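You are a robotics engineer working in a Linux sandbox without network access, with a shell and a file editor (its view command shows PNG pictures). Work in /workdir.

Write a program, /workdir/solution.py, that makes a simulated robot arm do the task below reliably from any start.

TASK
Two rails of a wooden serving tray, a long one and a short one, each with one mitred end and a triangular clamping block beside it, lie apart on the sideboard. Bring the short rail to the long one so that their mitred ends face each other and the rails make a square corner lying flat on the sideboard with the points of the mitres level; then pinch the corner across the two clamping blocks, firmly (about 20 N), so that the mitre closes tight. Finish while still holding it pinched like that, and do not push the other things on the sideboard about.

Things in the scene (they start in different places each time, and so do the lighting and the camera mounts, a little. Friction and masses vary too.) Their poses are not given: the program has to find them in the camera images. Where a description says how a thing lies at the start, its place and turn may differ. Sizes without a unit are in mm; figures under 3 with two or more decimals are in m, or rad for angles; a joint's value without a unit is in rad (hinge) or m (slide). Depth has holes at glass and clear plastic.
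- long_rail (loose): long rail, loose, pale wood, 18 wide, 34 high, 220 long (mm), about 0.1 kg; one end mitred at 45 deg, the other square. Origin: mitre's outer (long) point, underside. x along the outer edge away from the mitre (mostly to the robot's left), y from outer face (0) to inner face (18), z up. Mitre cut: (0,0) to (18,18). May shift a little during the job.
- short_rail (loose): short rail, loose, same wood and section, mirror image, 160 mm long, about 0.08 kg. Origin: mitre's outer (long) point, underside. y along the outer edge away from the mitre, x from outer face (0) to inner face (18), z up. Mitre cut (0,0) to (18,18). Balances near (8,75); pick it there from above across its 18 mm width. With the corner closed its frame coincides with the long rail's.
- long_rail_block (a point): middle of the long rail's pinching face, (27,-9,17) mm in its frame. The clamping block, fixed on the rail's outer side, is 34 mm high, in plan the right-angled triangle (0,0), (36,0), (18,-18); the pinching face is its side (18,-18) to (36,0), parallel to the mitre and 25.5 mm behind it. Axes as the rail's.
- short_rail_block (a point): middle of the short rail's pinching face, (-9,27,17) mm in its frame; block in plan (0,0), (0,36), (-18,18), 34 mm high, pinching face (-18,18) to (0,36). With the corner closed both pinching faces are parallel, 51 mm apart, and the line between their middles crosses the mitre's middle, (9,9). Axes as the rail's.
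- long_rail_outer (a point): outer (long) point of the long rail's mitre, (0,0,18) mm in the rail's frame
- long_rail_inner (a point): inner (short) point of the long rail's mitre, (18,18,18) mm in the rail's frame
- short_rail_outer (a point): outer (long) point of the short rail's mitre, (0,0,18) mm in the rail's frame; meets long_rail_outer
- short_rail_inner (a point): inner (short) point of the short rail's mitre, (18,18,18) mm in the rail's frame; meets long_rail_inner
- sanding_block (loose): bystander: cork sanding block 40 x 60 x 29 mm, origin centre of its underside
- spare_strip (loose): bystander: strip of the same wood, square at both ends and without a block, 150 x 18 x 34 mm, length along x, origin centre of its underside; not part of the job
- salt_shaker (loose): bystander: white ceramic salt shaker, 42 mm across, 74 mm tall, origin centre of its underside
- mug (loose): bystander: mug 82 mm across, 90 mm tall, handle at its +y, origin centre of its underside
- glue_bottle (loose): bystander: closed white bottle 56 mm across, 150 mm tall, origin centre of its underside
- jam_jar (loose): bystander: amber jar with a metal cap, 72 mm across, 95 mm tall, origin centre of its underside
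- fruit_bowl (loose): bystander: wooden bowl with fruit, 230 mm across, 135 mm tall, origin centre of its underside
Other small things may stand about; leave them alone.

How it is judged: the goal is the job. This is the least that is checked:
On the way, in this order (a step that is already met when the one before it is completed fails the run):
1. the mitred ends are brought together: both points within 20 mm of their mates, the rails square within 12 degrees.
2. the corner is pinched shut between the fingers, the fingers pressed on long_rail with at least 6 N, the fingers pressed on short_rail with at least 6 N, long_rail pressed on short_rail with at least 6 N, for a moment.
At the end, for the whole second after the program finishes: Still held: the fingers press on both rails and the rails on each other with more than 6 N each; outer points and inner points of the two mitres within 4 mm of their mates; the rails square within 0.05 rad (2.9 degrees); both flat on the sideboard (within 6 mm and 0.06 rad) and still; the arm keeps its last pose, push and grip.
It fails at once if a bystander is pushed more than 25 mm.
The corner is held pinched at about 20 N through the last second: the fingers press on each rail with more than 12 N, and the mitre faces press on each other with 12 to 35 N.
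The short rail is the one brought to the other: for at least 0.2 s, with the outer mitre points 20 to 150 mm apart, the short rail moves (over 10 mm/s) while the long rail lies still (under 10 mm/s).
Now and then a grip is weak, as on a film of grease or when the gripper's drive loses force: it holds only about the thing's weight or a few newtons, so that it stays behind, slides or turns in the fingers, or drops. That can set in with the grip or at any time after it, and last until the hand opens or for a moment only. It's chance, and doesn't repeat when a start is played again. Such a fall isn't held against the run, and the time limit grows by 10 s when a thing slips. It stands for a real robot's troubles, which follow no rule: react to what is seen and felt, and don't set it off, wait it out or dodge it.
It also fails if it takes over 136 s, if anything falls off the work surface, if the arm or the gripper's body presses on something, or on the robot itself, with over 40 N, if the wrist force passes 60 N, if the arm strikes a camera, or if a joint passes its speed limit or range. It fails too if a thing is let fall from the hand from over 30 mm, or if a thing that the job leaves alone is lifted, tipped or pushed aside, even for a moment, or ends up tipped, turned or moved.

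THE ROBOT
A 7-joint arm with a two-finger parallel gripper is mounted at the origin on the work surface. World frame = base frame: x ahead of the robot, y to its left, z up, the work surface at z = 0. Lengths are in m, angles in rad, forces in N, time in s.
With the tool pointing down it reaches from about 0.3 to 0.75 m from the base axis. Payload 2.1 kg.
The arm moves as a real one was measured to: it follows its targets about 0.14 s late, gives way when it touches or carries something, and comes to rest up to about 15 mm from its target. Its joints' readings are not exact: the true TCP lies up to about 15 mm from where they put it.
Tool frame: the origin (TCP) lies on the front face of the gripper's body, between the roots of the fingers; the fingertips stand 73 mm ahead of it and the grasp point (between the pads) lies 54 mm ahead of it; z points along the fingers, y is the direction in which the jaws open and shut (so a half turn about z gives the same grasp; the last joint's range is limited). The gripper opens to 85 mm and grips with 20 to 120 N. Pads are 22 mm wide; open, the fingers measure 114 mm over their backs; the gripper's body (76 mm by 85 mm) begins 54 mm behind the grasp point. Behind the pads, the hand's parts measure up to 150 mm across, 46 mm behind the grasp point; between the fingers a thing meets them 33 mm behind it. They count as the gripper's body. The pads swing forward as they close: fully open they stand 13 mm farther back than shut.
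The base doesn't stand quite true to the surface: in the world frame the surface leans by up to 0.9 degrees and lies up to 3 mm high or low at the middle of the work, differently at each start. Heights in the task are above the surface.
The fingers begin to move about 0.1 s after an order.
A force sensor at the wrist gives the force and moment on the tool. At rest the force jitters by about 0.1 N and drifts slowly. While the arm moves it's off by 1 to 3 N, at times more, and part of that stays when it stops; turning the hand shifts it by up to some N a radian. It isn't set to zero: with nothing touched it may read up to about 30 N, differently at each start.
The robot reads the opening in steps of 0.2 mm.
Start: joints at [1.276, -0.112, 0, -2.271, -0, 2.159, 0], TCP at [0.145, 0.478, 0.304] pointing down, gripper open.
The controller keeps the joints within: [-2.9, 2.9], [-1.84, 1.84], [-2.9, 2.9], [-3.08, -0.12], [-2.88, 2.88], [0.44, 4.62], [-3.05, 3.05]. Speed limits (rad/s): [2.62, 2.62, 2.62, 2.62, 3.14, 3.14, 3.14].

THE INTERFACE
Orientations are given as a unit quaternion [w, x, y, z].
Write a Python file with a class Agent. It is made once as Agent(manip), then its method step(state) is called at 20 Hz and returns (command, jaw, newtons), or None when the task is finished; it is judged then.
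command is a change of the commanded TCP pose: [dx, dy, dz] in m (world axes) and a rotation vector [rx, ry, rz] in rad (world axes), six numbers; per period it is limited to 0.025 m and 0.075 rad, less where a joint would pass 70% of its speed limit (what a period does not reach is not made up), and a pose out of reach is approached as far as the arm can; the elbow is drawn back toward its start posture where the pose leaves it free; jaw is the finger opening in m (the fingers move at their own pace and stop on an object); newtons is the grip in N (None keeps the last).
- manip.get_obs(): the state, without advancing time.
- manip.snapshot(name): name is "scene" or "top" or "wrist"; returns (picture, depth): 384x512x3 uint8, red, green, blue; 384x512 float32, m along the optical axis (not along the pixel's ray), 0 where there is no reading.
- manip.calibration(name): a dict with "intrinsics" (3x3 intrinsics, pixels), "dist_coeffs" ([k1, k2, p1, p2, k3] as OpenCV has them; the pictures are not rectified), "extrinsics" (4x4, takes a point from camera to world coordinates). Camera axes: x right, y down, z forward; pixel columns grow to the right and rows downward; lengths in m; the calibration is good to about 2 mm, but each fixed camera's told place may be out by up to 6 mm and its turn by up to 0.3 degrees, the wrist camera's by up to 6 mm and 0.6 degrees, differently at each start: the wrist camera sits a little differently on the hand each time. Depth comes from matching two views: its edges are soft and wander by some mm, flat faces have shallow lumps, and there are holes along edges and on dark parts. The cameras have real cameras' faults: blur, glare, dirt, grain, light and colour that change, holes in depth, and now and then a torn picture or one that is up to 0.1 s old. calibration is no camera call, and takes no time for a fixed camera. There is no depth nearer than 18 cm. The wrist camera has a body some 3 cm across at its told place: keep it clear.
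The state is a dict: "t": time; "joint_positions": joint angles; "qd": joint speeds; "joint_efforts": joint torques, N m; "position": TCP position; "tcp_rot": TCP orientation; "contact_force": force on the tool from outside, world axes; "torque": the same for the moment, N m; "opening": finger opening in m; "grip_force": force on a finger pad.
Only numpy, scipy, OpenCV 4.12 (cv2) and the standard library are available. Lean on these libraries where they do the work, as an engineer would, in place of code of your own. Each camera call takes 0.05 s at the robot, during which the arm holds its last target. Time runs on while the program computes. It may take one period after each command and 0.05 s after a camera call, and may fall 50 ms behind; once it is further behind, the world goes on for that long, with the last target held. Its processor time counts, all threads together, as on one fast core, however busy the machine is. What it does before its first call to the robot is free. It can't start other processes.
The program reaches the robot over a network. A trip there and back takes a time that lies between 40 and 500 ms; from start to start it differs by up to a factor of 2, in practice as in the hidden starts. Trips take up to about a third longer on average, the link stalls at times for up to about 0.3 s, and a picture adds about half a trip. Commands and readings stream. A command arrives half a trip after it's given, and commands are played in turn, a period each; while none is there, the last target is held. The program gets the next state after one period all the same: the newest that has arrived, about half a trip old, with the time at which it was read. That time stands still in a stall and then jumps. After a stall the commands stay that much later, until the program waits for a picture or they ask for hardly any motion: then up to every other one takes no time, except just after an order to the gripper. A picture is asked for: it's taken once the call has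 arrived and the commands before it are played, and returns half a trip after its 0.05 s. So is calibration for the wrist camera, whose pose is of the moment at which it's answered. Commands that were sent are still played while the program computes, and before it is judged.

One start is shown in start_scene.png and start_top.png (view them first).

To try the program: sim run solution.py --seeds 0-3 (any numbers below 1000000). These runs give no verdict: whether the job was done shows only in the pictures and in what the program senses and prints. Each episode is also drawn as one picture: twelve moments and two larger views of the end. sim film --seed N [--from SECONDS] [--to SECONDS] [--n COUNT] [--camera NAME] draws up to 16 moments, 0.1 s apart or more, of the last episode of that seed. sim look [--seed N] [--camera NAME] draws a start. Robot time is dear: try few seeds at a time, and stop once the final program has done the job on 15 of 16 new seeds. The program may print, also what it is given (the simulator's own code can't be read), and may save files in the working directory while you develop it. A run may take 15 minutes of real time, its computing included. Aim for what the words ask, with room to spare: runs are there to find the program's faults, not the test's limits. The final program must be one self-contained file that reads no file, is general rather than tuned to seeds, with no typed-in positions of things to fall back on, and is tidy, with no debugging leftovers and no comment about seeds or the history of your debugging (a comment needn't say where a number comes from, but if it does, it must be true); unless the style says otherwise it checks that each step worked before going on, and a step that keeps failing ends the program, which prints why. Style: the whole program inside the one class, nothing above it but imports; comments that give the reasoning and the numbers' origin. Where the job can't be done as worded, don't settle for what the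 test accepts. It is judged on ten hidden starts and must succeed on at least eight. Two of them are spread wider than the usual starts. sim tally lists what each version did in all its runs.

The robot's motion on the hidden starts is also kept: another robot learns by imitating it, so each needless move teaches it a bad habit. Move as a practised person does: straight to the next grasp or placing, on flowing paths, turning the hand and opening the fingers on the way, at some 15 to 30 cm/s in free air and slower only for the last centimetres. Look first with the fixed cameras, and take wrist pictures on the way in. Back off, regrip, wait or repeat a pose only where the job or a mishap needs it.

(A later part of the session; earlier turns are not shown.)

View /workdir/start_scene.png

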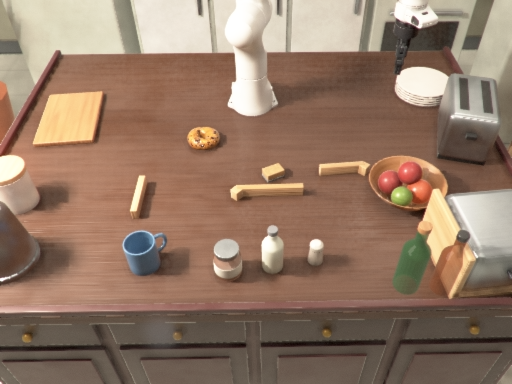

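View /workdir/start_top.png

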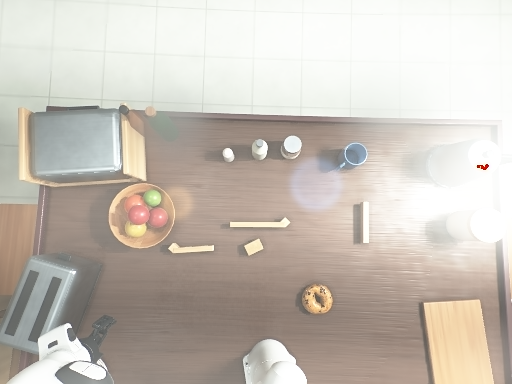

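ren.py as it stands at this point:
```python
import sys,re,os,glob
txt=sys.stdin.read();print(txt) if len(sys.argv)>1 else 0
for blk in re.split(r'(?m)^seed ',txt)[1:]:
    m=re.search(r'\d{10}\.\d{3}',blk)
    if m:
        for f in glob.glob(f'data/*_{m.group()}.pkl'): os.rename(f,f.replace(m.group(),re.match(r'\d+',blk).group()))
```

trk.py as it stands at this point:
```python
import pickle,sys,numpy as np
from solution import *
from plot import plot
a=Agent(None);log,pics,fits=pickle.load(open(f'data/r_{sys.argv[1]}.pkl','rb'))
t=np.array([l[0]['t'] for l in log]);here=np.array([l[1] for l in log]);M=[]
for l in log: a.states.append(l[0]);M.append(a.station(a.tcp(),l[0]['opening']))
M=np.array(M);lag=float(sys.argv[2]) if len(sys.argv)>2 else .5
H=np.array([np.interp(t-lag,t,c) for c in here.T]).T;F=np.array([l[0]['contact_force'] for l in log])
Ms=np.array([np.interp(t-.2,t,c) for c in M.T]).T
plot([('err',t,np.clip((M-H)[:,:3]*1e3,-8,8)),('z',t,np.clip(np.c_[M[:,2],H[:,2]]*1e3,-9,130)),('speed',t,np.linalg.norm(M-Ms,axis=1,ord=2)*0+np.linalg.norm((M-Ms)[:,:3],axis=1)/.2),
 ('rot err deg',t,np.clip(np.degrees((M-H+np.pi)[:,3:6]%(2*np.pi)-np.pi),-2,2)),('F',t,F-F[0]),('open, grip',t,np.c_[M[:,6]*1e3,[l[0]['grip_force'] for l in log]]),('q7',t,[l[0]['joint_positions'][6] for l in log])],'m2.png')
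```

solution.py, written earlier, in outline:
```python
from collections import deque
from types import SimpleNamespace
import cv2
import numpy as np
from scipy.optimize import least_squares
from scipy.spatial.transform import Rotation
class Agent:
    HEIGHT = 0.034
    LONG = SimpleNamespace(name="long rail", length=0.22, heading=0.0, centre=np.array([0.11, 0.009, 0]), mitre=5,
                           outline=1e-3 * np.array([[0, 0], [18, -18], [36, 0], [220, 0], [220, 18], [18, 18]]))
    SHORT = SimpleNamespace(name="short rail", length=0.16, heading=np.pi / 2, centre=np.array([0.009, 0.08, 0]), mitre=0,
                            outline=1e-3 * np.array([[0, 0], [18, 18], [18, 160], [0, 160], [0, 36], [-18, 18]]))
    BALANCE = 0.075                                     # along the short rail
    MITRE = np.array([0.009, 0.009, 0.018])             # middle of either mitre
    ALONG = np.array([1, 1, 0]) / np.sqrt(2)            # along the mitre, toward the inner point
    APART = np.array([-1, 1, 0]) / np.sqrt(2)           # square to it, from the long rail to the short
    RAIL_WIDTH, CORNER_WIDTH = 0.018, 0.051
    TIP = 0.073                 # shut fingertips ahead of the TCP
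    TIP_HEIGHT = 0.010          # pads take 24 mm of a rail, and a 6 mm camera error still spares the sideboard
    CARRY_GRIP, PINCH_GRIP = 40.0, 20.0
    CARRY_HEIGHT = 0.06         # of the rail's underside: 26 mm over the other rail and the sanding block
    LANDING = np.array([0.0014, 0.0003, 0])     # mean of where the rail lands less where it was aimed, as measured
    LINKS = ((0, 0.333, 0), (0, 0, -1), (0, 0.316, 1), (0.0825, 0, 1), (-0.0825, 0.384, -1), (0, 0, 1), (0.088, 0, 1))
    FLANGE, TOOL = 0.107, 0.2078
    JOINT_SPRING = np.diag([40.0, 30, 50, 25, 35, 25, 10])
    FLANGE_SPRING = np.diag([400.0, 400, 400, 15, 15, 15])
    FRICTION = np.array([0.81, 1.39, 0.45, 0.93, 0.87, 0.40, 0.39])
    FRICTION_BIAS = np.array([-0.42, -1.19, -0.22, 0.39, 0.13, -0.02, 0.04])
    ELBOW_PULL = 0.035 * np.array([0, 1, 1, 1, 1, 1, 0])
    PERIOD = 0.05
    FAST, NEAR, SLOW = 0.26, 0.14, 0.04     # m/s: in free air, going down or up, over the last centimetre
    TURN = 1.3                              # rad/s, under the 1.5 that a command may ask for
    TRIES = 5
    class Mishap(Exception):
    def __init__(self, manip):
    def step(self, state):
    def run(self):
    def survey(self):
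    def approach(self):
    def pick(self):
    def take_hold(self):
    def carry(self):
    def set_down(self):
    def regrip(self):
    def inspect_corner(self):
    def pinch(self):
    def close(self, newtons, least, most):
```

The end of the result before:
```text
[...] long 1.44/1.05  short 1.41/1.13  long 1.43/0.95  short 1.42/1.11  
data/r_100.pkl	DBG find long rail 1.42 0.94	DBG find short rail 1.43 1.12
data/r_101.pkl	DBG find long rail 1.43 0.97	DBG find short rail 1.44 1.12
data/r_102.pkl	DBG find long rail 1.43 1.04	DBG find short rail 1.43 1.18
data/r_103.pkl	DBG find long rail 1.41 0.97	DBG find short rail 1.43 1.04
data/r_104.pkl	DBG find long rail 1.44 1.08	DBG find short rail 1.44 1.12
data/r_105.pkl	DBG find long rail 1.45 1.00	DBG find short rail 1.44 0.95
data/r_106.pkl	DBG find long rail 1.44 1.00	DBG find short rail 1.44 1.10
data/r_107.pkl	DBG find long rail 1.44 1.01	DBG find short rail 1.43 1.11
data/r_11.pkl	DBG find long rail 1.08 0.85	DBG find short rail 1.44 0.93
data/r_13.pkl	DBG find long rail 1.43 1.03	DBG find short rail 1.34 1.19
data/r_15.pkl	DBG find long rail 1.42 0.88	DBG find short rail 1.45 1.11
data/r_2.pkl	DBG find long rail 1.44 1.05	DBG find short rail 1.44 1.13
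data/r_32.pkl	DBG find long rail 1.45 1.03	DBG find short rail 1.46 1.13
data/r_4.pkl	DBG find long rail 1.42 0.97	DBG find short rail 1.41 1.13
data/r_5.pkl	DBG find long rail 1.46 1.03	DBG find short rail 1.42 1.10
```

```bash
cd /workdir; cat > fault.py <<'E'

Logged = Agent
class Agent(Logged):
    n=0
    def step(s, st):
        r=super().step(st)
        if r is None: return r
        if s.holding or s.n: s.n+=1
        if AT<=s.n<AT+DUR:
            if s.n==AT: print('FAULT at',st['t'])
            return r[0],0.0195,r[2]
        return r
E
cat > gof.sh <<'E'
(echo "AT,DUR=$2,$3"; cat solution.py devtail.py fault.py) > devf$2.py; sim run devf$2.py --seeds $1 | python3 ren.py 1 | grep -vE "DBG (mount|pinch|press|way)|printed|^    1799"
E
bash gof.sh 100 1 16; bash gof.sh 105,106 26 8; bash gof.sh 101,104 38 8
```

```text
seed 100: ran (29.7 s, 1.57 s of it while the program computed)
  peaks (forces smoothed over 0.04 s; joint_speed as a share of its limit): {'wrist_N': 4.6, 'joint_speed': 0.4}
    DBG find long rail 1.42 0.94
    DBG find short rail 1.43 1.12
    DBG grasp room 66.6 [0.571, 0.259, 0.01, 2.511, -0.004, 0.01, 0.042]
    DBG look t=5.2 [[1.0, 1.0, 1.0, 1.0, 1.0, 1.0]]
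    DBG grasp room 66.6 [0.573, 0.277, 0.013, 2.521, 0.004, -0.0, 0.042]
    FAULT at 7.5667
    8.9 s: the short rail slipped out of the fingers.
    DBG find short rail 1.43 0.91
    DBG grasp room 65.1 [0.576, 0.267, 0.013, 2.493, 0.004, -0.0, 0.042]
    DBG look t=13.2 [[1.0, 1.0, 1.0, 1.0, 1.0, 1.0]]
    DBG grasp room 68.7 [0.572, 0.273, 0.012, 2.503, 0.002, 0.001, 0.042]
    DBG held sunk -0.3 pitch 0.027 grip pt [ 1.2 -0.2 48.9] yaw -0.0017
    DBG look t=19.5 [[0.47, 1.0, 0.76], [1.0, 1.0, 1.0]]
    DBG setdown 0.1 -0.8 z 2.2 F [0.1 1.3 1.9]
    DBG look t=24.4 [[1.0, 1.0, 1.0, 1.0, 1.0], [1.0, 1.0, 1.0, 1.0, 1.0]]
    Set down: step -1.2 mm, gap 0.0 mm, 0.2 degrees off square.
    DBG look t=28.1 [[1.0, 1.0, 0.97], [1.0, 1.0, 1.0, 1.0]]
    Pinched: step -1.3 mm, 0.1 degrees off square, 50.5 mm across, 22.4 N.
seed 100 drawn, picture: /workdir/pics/film_43_100.png
1 run

seed 105: ran (32.34 s, 1.48 s of it while the program computed)
  peaks (forces smoothed over 0.04 s; joint_speed as a share of its limit): {'wrist_N': 4.53, 'joint_speed': 0.37}
    DBG find long rail 1.45 1.00
    DBG find short rail 1.44 0.95
    DBG grasp room 117.3 [0.543, 0.247, 0.012, 1.826, 0.002, 0.006, 0.042]
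    DBG look t=5.7 [[1.0, 1.0, 1.0, 1.0, 1.0, 1.0]]
    DBG grasp room 117.3 [0.536, 0.248, 0.018, 1.849, 0.007, -0.003, 0.042]
    FAULT at 9.3083
    10.4 s: the short rail slipped out of the fingers.
    DBG find short rail 1.34 0.89
    DBG grasp room 44.1 [0.503, 0.066, 0.017, 0.984, 0.007, -0.003, 0.042]
    DBG look t=15.4 [[1.0, 1.0, 1.0, 1.0, 1.0, 1.0]]
    DBG grasp room 43.5 [0.505, 0.073, 0.017, 1.015, -0.0, -0.003, 0.042]
    DBG held sunk 3.9 pitch 0.060 grip pt [ 0.4 -0.2 45.3] yaw 0.0099
    DBG look t=21.1 [[1.0, 1.0, 1.0], [1.0, 1.0, 1.0]]
    DBG setdown 0.1 0.3 z 1.1 F [-0.3  0.8 -0. ]
    DBG look t=26.5 [[1.0, 1.0, 1.0, 1.0, 1.0], [1.0, 1.0, 1.0, 1.0, 1.0]]
    Set down: step -0.3 mm, gap 0.2 mm, 0.4 degrees off square.
    DBG look t=30.7 [[1.0, 1.0, 1.0], [1.0, 1.0, 0.96, 0.97]]
    Pinched: step 1.0 mm, 0.1 degrees off square, 50.5 mm across, 23.0 N.
seed 106: ran (32.11 s, 3.42 s of it while the program computed)
  peaks (forces smoothed over 0.04 s; joint_speed as a share of its limit): {'wrist_N': 2.3, 'joint_speed': 0.39}
    DBG find long rail 1.44 1.00
    DBG find short rail 1.44 1.10
    DBG grasp room 108.8 [0.47, 0.213, 0.005, 2.248, 0.009, -0.01, 0.042]
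    DBG look t=5.8 [[1.0, 1.0, 1.0, 1.0, 1.0, 1.0]]
    DBG grasp room 109.9 [0.47, 0.225, 0.015, 2.265, 0.02, -0.022, 0.042]
    FAULT at 9.4917
    10.5 s: the short rail slipped out of the fingers.
    DBG find short rail 0.88 0.76
    DBG find short rail 0.00 0.00
    DBG find short rail 0.76 0.64
    15.8 s: no camera shows the short rail standing on the sideboard.
    DBG find short rail 0.96 0.89
    DBG find short rail 0.00 0.00
    DBG find short rail 0.75 0.63
    20.3 s: no camera shows the short rail standing on the sideboard.
    DBG find short rail 0.89 0.78
    DBG find short rail 0.79 0.69
    DBG find short rail 0.73 0.64
    24.9 s: no camera shows the short rail standing on the sideboard.
    DBG find short rail 0.93 0.88
    DBG find short rail 0.00 0.00
    DBG find short rail 0.69 0.64
    29.2 s: no camera shows the short rail standing on the sideboard.
    Stopped: the corner is not pinched after 5 tries.
seed 105 drawn, picture: /workdir/pics/film_45_105.png
seed 106 drawn, picture: /workdir/pics/film_45_106.png
2 run

seed 101: ran (33.04 s, 1.27 s of it while the program computed)
  peaks (forces smoothed over 0.04 s; joint_speed as a share of its limit): {'wrist_N': 5.14, 'joint_speed': 0.51}
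    DBG find long rail 1.43 0.97
    DBG find short rail 1.44 1.12
    DBG grasp room 85.9 [0.504, 0.283, 0.004, -1.932, -0.008, -0.016, 0.042]
    DBG look t=6.5 [[1.0, 1.0, 1.0, 1.0, 1.0, 1.0]]
    DBG grasp room 85.6 [0.504, 0.294, 0.009, -1.92, 0.004, -0.021, 0.042]
    FAULT at 10.8417
    12.6 s: the short rail slipped out of the fingers.
    DBG find short rail 1.37 0.93
    DBG grasp room 39.2 [0.454, -0.08, 0.006, -0.743, 0.004, -0.021, 0.042]
    DBG look t=16.8 [[1.0, 1.0, 1.0, 1.0, 1.0, 1.0]]
    DBG grasp room 38.2 [0.457, -0.073, 0.009, -0.737, -0.006, -0.027, 0.042]
    DBG held sunk 3.7 pitch -0.019 grip pt [-1.8  0.2 45.6] yaw 0.0005
    DBG look t=21.6 [[0.81, 1.0, 1.0], [1.0, 1.0, 1.0]]
    DBG setdown -0.7 -0.1 z 2.0 F [-0.2  0.1  0.8]
    DBG look t=26.9 [[1.0, 1.0, 1.0, 1.0, 1.0], [1.0, 1.0, 1.0, 1.0, 1.0]]
    Set down: step -1.3 mm, gap 0.7 mm, 0.2 degrees off square.
    DBG look t=31.4 [[1.0, 1.0, 1.0], [1.0, 1.0, 1.0, 1.0]]
    Pinched: step -0.3 mm, 0.0 degrees off square, 50.5 mm across, 22.5 N.
seed 104: ran (39.23 s, 1.43 s of it while the program computed)
  peaks (forces smoothed over 0.04 s; joint_speed as a share of its limit): {'wrist_N': 4.69, 'joint_speed': 0.38}
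    DBG find long rail 1.44 1.08
    DBG find short rail 1.44 1.12
    DBG grasp room 102.5 [0.474, 0.173, 0.007, 1.272, 0.007, 0.011, 0.042]
    DBG look t=4.9 [[1.0, 1.0, 1.0, 1.0, 1.0, 1.0]]
    DBG grasp room 102.5 [0.479, 0.18, 0.013, 1.281, 0.014, 0.005, 0.042]
    FAULT at 9.0917
    10.3 s: the short rail slipped out of the fingers.
    DBG find short rail 1.03 0.79
    DBG grasp room 65.0 [0.494, -0.181, 0.008, -0.083, 0.014, 0.005, 0.042]
    DBG look t=13.6 [[1.0, 1.0, 1.0, 1.0, 1.0, 1.0]]
    DBG grasp room 62.1 [0.497, -0.174, 0.009, -0.089, 0.013, 0.001, 0.042]
    DBG held sunk -2.0 pitch 0.051 grip pt [ 0.6  0.2 51.2] yaw 0.0005
    DBG look t=17.9 [[1.0, 1.0, 1.0], [1.0, 1.0, 1.0]]
    DBG setdown -1.3 1.4 z 0.9 F [-0.2 -0.4  0.3]
    DBG setdown -1.4 1.3 z 3.7 F [-0.2 -0.4  1.3]
    DBG setdown -1.4 1.3 z 3.7 F [-0.3 -0.5  1.6]
    DBG setdown -1.6 1.3 z 3.7 F [-0.3 -0.7  1.6]
    DBG look t=24.7 [[1.0, 1.0, 1.0, 1.0, 1.0], [1.0, 1.0, 1.0, 1.0, 1.0]]
    Set down: step -2.6 mm, gap 2.2 mm, -0.0 degrees off square.
    DBG grasp room 42.0 [0.521, -0.16, 0.01, -0.188, 0.013, -0.006, 0.042]
    DBG held sunk -1.4 pitch 0.036 grip pt [-1.7  0.2 50.5] yaw 0.0002
    DBG look t=29.2 [[1.0, 1.0, 1.0], [1.0, 1.0, 1.0]]
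    DBG setdown -0.5 -0.1 z 1.5 F [-0.2 -0.   0. ]
    DBG look t=34.0 [[1.0, 0.83, 1.0, 1.0, 1.0], [1.0, 1.0, 1.0, 1.0, 1.0]]
    Set down: step -1.5 mm, gap 0.5 mm, 0.4 degrees off square.
    DBG look t=37.7 [[1.0, 1.0, 1.0], [1.0, 1.0, 0.9, 1.0]]
    Pinched: step -1.4 mm, -0.1 degrees off square, 50.5 mm across, 22.7 N.
seed 101 drawn, picture: /workdir/pics/film_47_101.png
seed 104 drawn, picture: /workdir/pics/film_47_104.png
2 run
```

View /workdir/pics/film_45_106.png

```bash
cd /workdir; python3 trk.py 104 .55
```

View /workdir/m2.png

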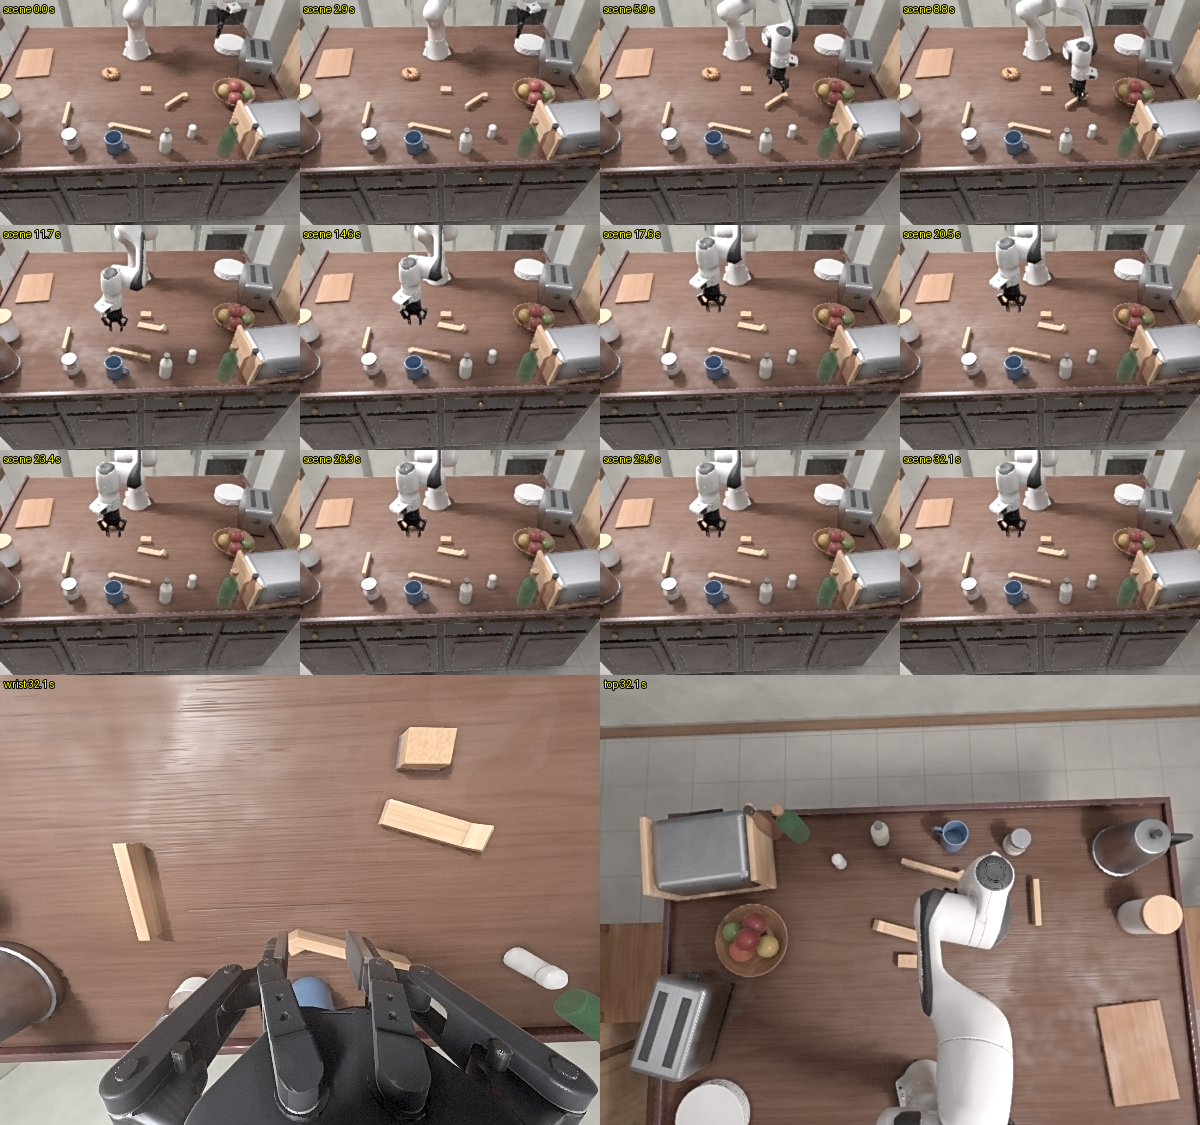

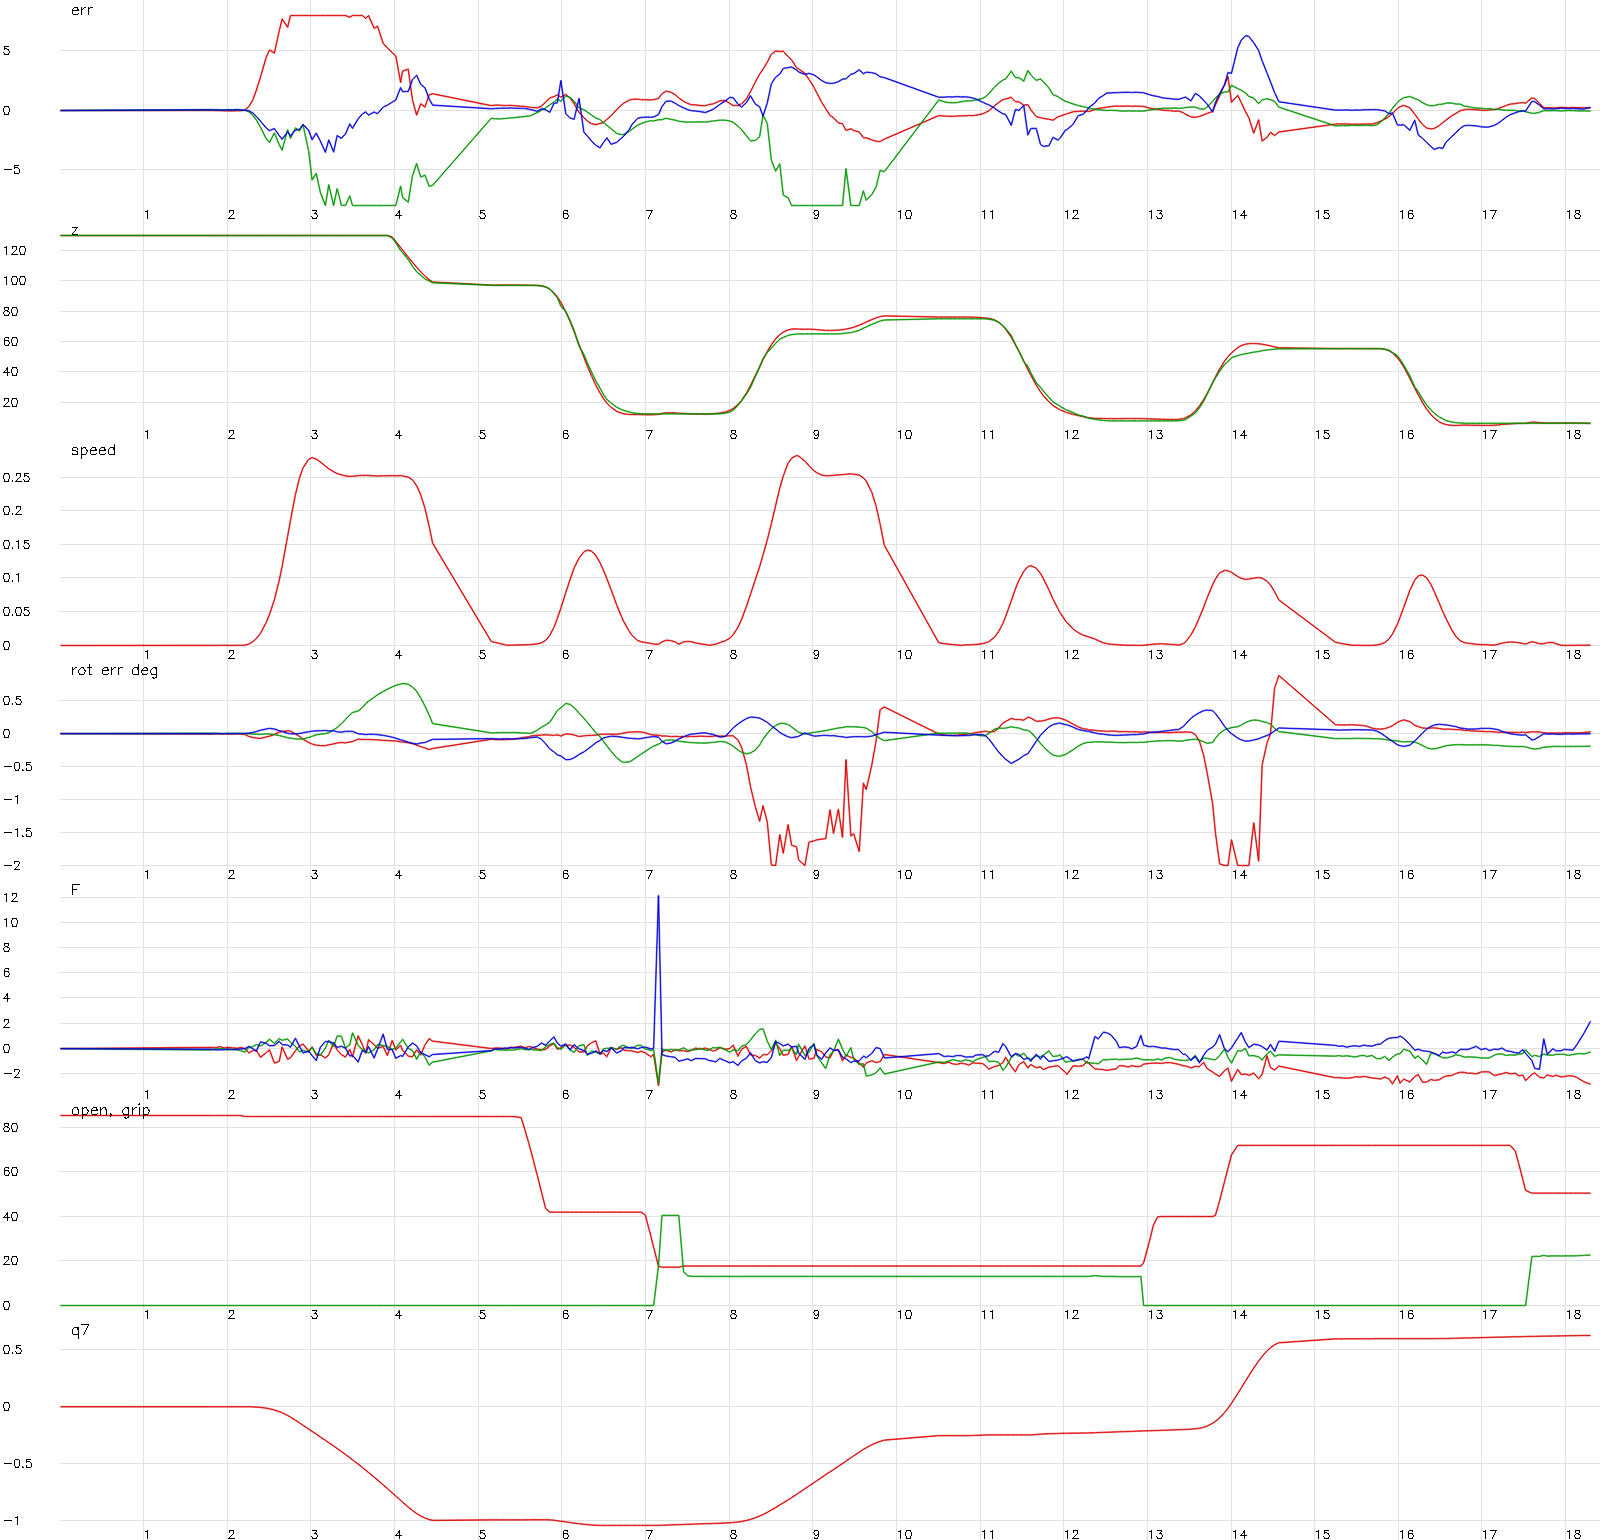

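```bash
cd /workdir; ls -t data | head -8; cat > n.py <<'E'
import pickle,glob,numpy as np
from solution import *
np.set_printoptions(precision=1,suppress=True,linewidth=190)
a=Agent(None)
for f in sorted(glob.glob('data/r_*')):
    log,pics,fits=pickle.load(open(f,'rb'))
    g=np.array([l[0]['grip_force'] for l in log if l[4]]);print(f,round(log[-1][0]['t'],1),g.min().round(1),end=' | ')
    if 36<log[-1][0]['t']<38.5: L=log
print()
for l in L:
    if 18.5<l[0]['t']<23 and int(l[0]['t']*20)%3==0:
        a.states.append(l[0]);print(round(l[0]['t'],2),(a.station(a.tcp(),0)-l[1])[:6]*1e3,a.twist(a.hand(l[1]),l[2])*1e3,l[3],l[0]['contact_force'])
E
python3 n.py
```

```text
r_101.pkl
r_106.pkl
r_105.pkl
r_100.pkl
r_107.pkl
r_104.pkl
r_103.pkl
r_102.pkl
data/r_100.pkl 27.5 0.0 | data/r_101.pkl 37.1 0.0 | data/r_102.pkl 20.1 39.1 | data/r_103.pkl 19.7 41.2 | data/r_104.pkl 18.3 13.0 | data/r_105.pkl 29.9 0.0 | data/r_106.pkl 30.3 0.0 | data/r_107.pkl 21.2 40.9 | data/r_11.pkl 22.0 39.1 | data/r_13.pkl 24.8 34.7 | data/r_15.pkl 23.9 35.9 | data/r_2.pkl 20.9 8.5 | data/r_32.pkl 19.4 8.7 | data/r_4.pkl 19.6 39.7 | data/r_5.pkl 18.3 39.3 | 
18.62 [ -6.  -17.3  47.  -11.2  -6.3   8.3] [  4.5   2.    0.4   6.  -11.5 -21.8] [1.  1.  1.  0.1 1.  1.  1. ] [  2.1 -14.3  13.8]
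18.77 [ -6.6 -15.7  46.3  -8.6  -6.2   5.4] [  7.1  -0.2   0.5  -4.3  -7.8 -14.7] [ 1.   1.   1.   1.  -0.1  1.   1. ] [  1.4 -14.7  13.7]
18.93 [-5.6 -9.1 37.  -2.9 -5.6  0.8] [  6.7  -1.2   0.4 -12.8  -5.   -8.7] [ 1.  1.  1.  1. -1.  1.  1.] [  1.6 -13.9  13.6]
19.08 [-4.5 -3.3 24.7  0.7 -4.  -0.8] [  6.3  -2.5   0.4 -10.7  -5.7  -9.7] [ 0.1  1.   1.   1.  -1.   1.   1. ] [  1.9 -13.4  12.4]
19.23 [-4.  -0.8 15.   1.8 -3.2  0.3] [  5.9  -4.    0.4  -8.2  -6.5 -10.8] [-1.  1.  1.  1. -1.  1.  1.] [  2.1 -13.7  12.8]
19.38 [-2.8 -1.1  8.6  2.2 -3.5  1.4] [  5.9  -3.9   0.4  -8.1  -6.5 -10.8] [-1.  1.  1.  1. -1.  1.  1.] [  1.9 -13.8  13.1]
19.53 [-1.3 -1.6  5.   2.3 -3.9  1.4] [  5.9  -3.9   0.4  -8.1  -6.5 -10.8] [-1.  1.  1.  1. -1.  1.  1.] [  2.  -13.9  13.1]
19.68 [-0.7 -1.9  2.9  2.2 -4.3  1. ] [  5.8  -3.9   0.4  -8.1  -6.6 -10.8] [-1.  1.  1.  1. -1.  1.  1.] [  2.1 -14.   13.3]
19.83 [-0.6 -2.   1.4  2.2 -4.5  1.1] [  5.7  -3.9   0.4  -8.1  -6.6 -10.8] [-1.  1.  1.  1. -1.  1.  1.] [  2.2 -14.1  13.5]
19.99 [-0.6 -2.   0.8  2.2 -4.5  1.2] [  5.7  -3.9   0.5  -8.1  -6.6 -10.8] [-1.   1.   1.   0.9 -1.   1.   1. ] [  1.8 -14.1  14.2]
20.14 [-0.3 -2.1  1.4  2.2 -4.6  0.9] [  5.9  -3.9   0.3  -8.   -6.6 -10.8] [-1.  1.  1.  1. -1.  1.  1.] [  2.1 -14.   13.5]
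20.28 [-0.4 -2.1  3.6  2.2 -4.6  0.9] [  5.9  -3.9   0.3  -7.9  -6.6 -10.8] [-1.  1.  1.  1. -1.  1.  1.] [  2.1 -14.   13.5]
20.43 [-0.4 -2.1  3.9  2.2 -4.6  0.9] [  5.9  -3.9   0.3  -7.9  -6.7 -10.8] [-1.  1.  1.  1. -1.  1.  1.] [  2.2 -13.9  13.4]
20.58 [-0.3 -2.1  3.9  2.2 -4.6  0.8] [  5.8  -3.9   0.3  -7.9  -6.7 -10.8] [-1.  1.  1.  1. -1.  1.  1.] [  2.1 -14.   13.9]
20.73 [-0.3 -2.1  3.7  2.2 -4.6  0.7] [  3.6  -3.1   2.3  -8.2  -7.4 -11.4] [-1.   0.6  1.   0.6 -1.   1.   1. ] [  1.9 -14.   15.2]
20.88 [-0.3 -2.2  3.7  2.2 -4.6  0.7] [ -3.   -0.9   8.   -8.9  -9.7 -13.2] [-1.  -0.6  1.  -0.6 -1.   1.   1. ] [  2.  -14.   15.3]
21.04 [-0.3 -2.1  3.7  2.3 -4.6  0.8] [ -5.1  -0.2   9.8  -9.2 -10.5 -13.8] [-1. -1.  1. -1. -1.  1.  1.] [  1.9 -14.1  15.2]
21.18 [-0.3 -2.2  3.7  2.2 -4.6  0.7] [ -5.1  -0.2   9.8  -9.2 -10.5 -13.8] [-1. -1.  1. -1. -1.  1.  1.] [  1.9 -14.1  15.3]
21.48 [-0.3 -2.1  3.7  0.5 -4.7  0.6] [ -5.4   0.2   9.9  -9.3 -10.5 -16.7] [-1. -1.  1. -1. -1.  1.  1.] [  1.7 -14.2  15.2]
21.61 [-0.3 -2.1  3.7  0.3 -4.7  0.6] [ -5.4   0.2   9.9  -9.3 -10.5 -16.7] [-1. -1.  1. -1. -1.  1.  1.] [  1.8 -14.3  15.3]
21.78 [-0.2 -2.1  3.7 -0.9 -4.6  0.5] [ -5.4   0.2   9.9  -9.3 -10.5 -16.7] [-1. -1.  1. -1. -1.  1.  1.] [  1.9 -14.3  15.2]
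21.93 [-0.1 -1.9  3.7 -2.2 -4.6  0.3] [ -5.5   0.4   9.9  -9.3 -10.5 -18.6] [-1. -1.  1. -1. -1.  1.  1.] [  2.  -14.4  15.5]
22.07 [-0.1 -1.8  3.7 -2.8 -4.6  0.3] [ -6.1   0.7   8.5  -8.8  -8.7 -19.8] [-1. -1.  1. -1. -1.  1.  1.] [  1.8 -14.4  15.5]
22.23 [-0.  -1.8  3.7 -3.  -4.6  0.1] [ -6.1   0.7   8.5  -8.8  -8.7 -19.8] [-1. -1.  1. -1. -1.  1.  1.] [  1.9 -14.5  15.4]
22.38 [ 0.  -1.7  3.7 -4.4 -4.5 -0. ] [ -6.5   0.9   8.7  -7.5  -4.9 -19.8] [-1.  -1.   1.  -1.  -1.   0.5  1. ] [  1.9 -14.3  15.7]
22.54 [-0.  -1.5  1.  -5.9 -4.5 -0.1] [ -7.7   1.2   9.3  -3.8   6.6 -18.9] [-1. -1.  1. -1. -1. -1.  1.] [  2.2 -14.   14.2]
22.68 [ -0.8  -0.4 -10.2  -6.5  -4.    0.1] [ -8.    0.3   9.1  -5.6   7.  -16.8] [-1.  -1.   0.4 -1.  -1.  -1.   1. ] [  2.4 -14.   14.1]
22.83 [ -2.9   0.9 -27.3  11.8  -3.5   0.6] [ -4.    1.    9.1  -1.6   5.6 -19.8] [ 0.5 -1.  -1.   0.   0.  -1.   1. ] [  1.9 -14.2  14. ]
22.99 [-10.5   2.9 -39.5  98.   -3.1   1.8] [  1.1   1.5   7.1   8.8   3.6 -24.4] [ 1.  -0.5 -1.   1.   1.  -1.   1. ] [  2.2 -14.   13.8]
```

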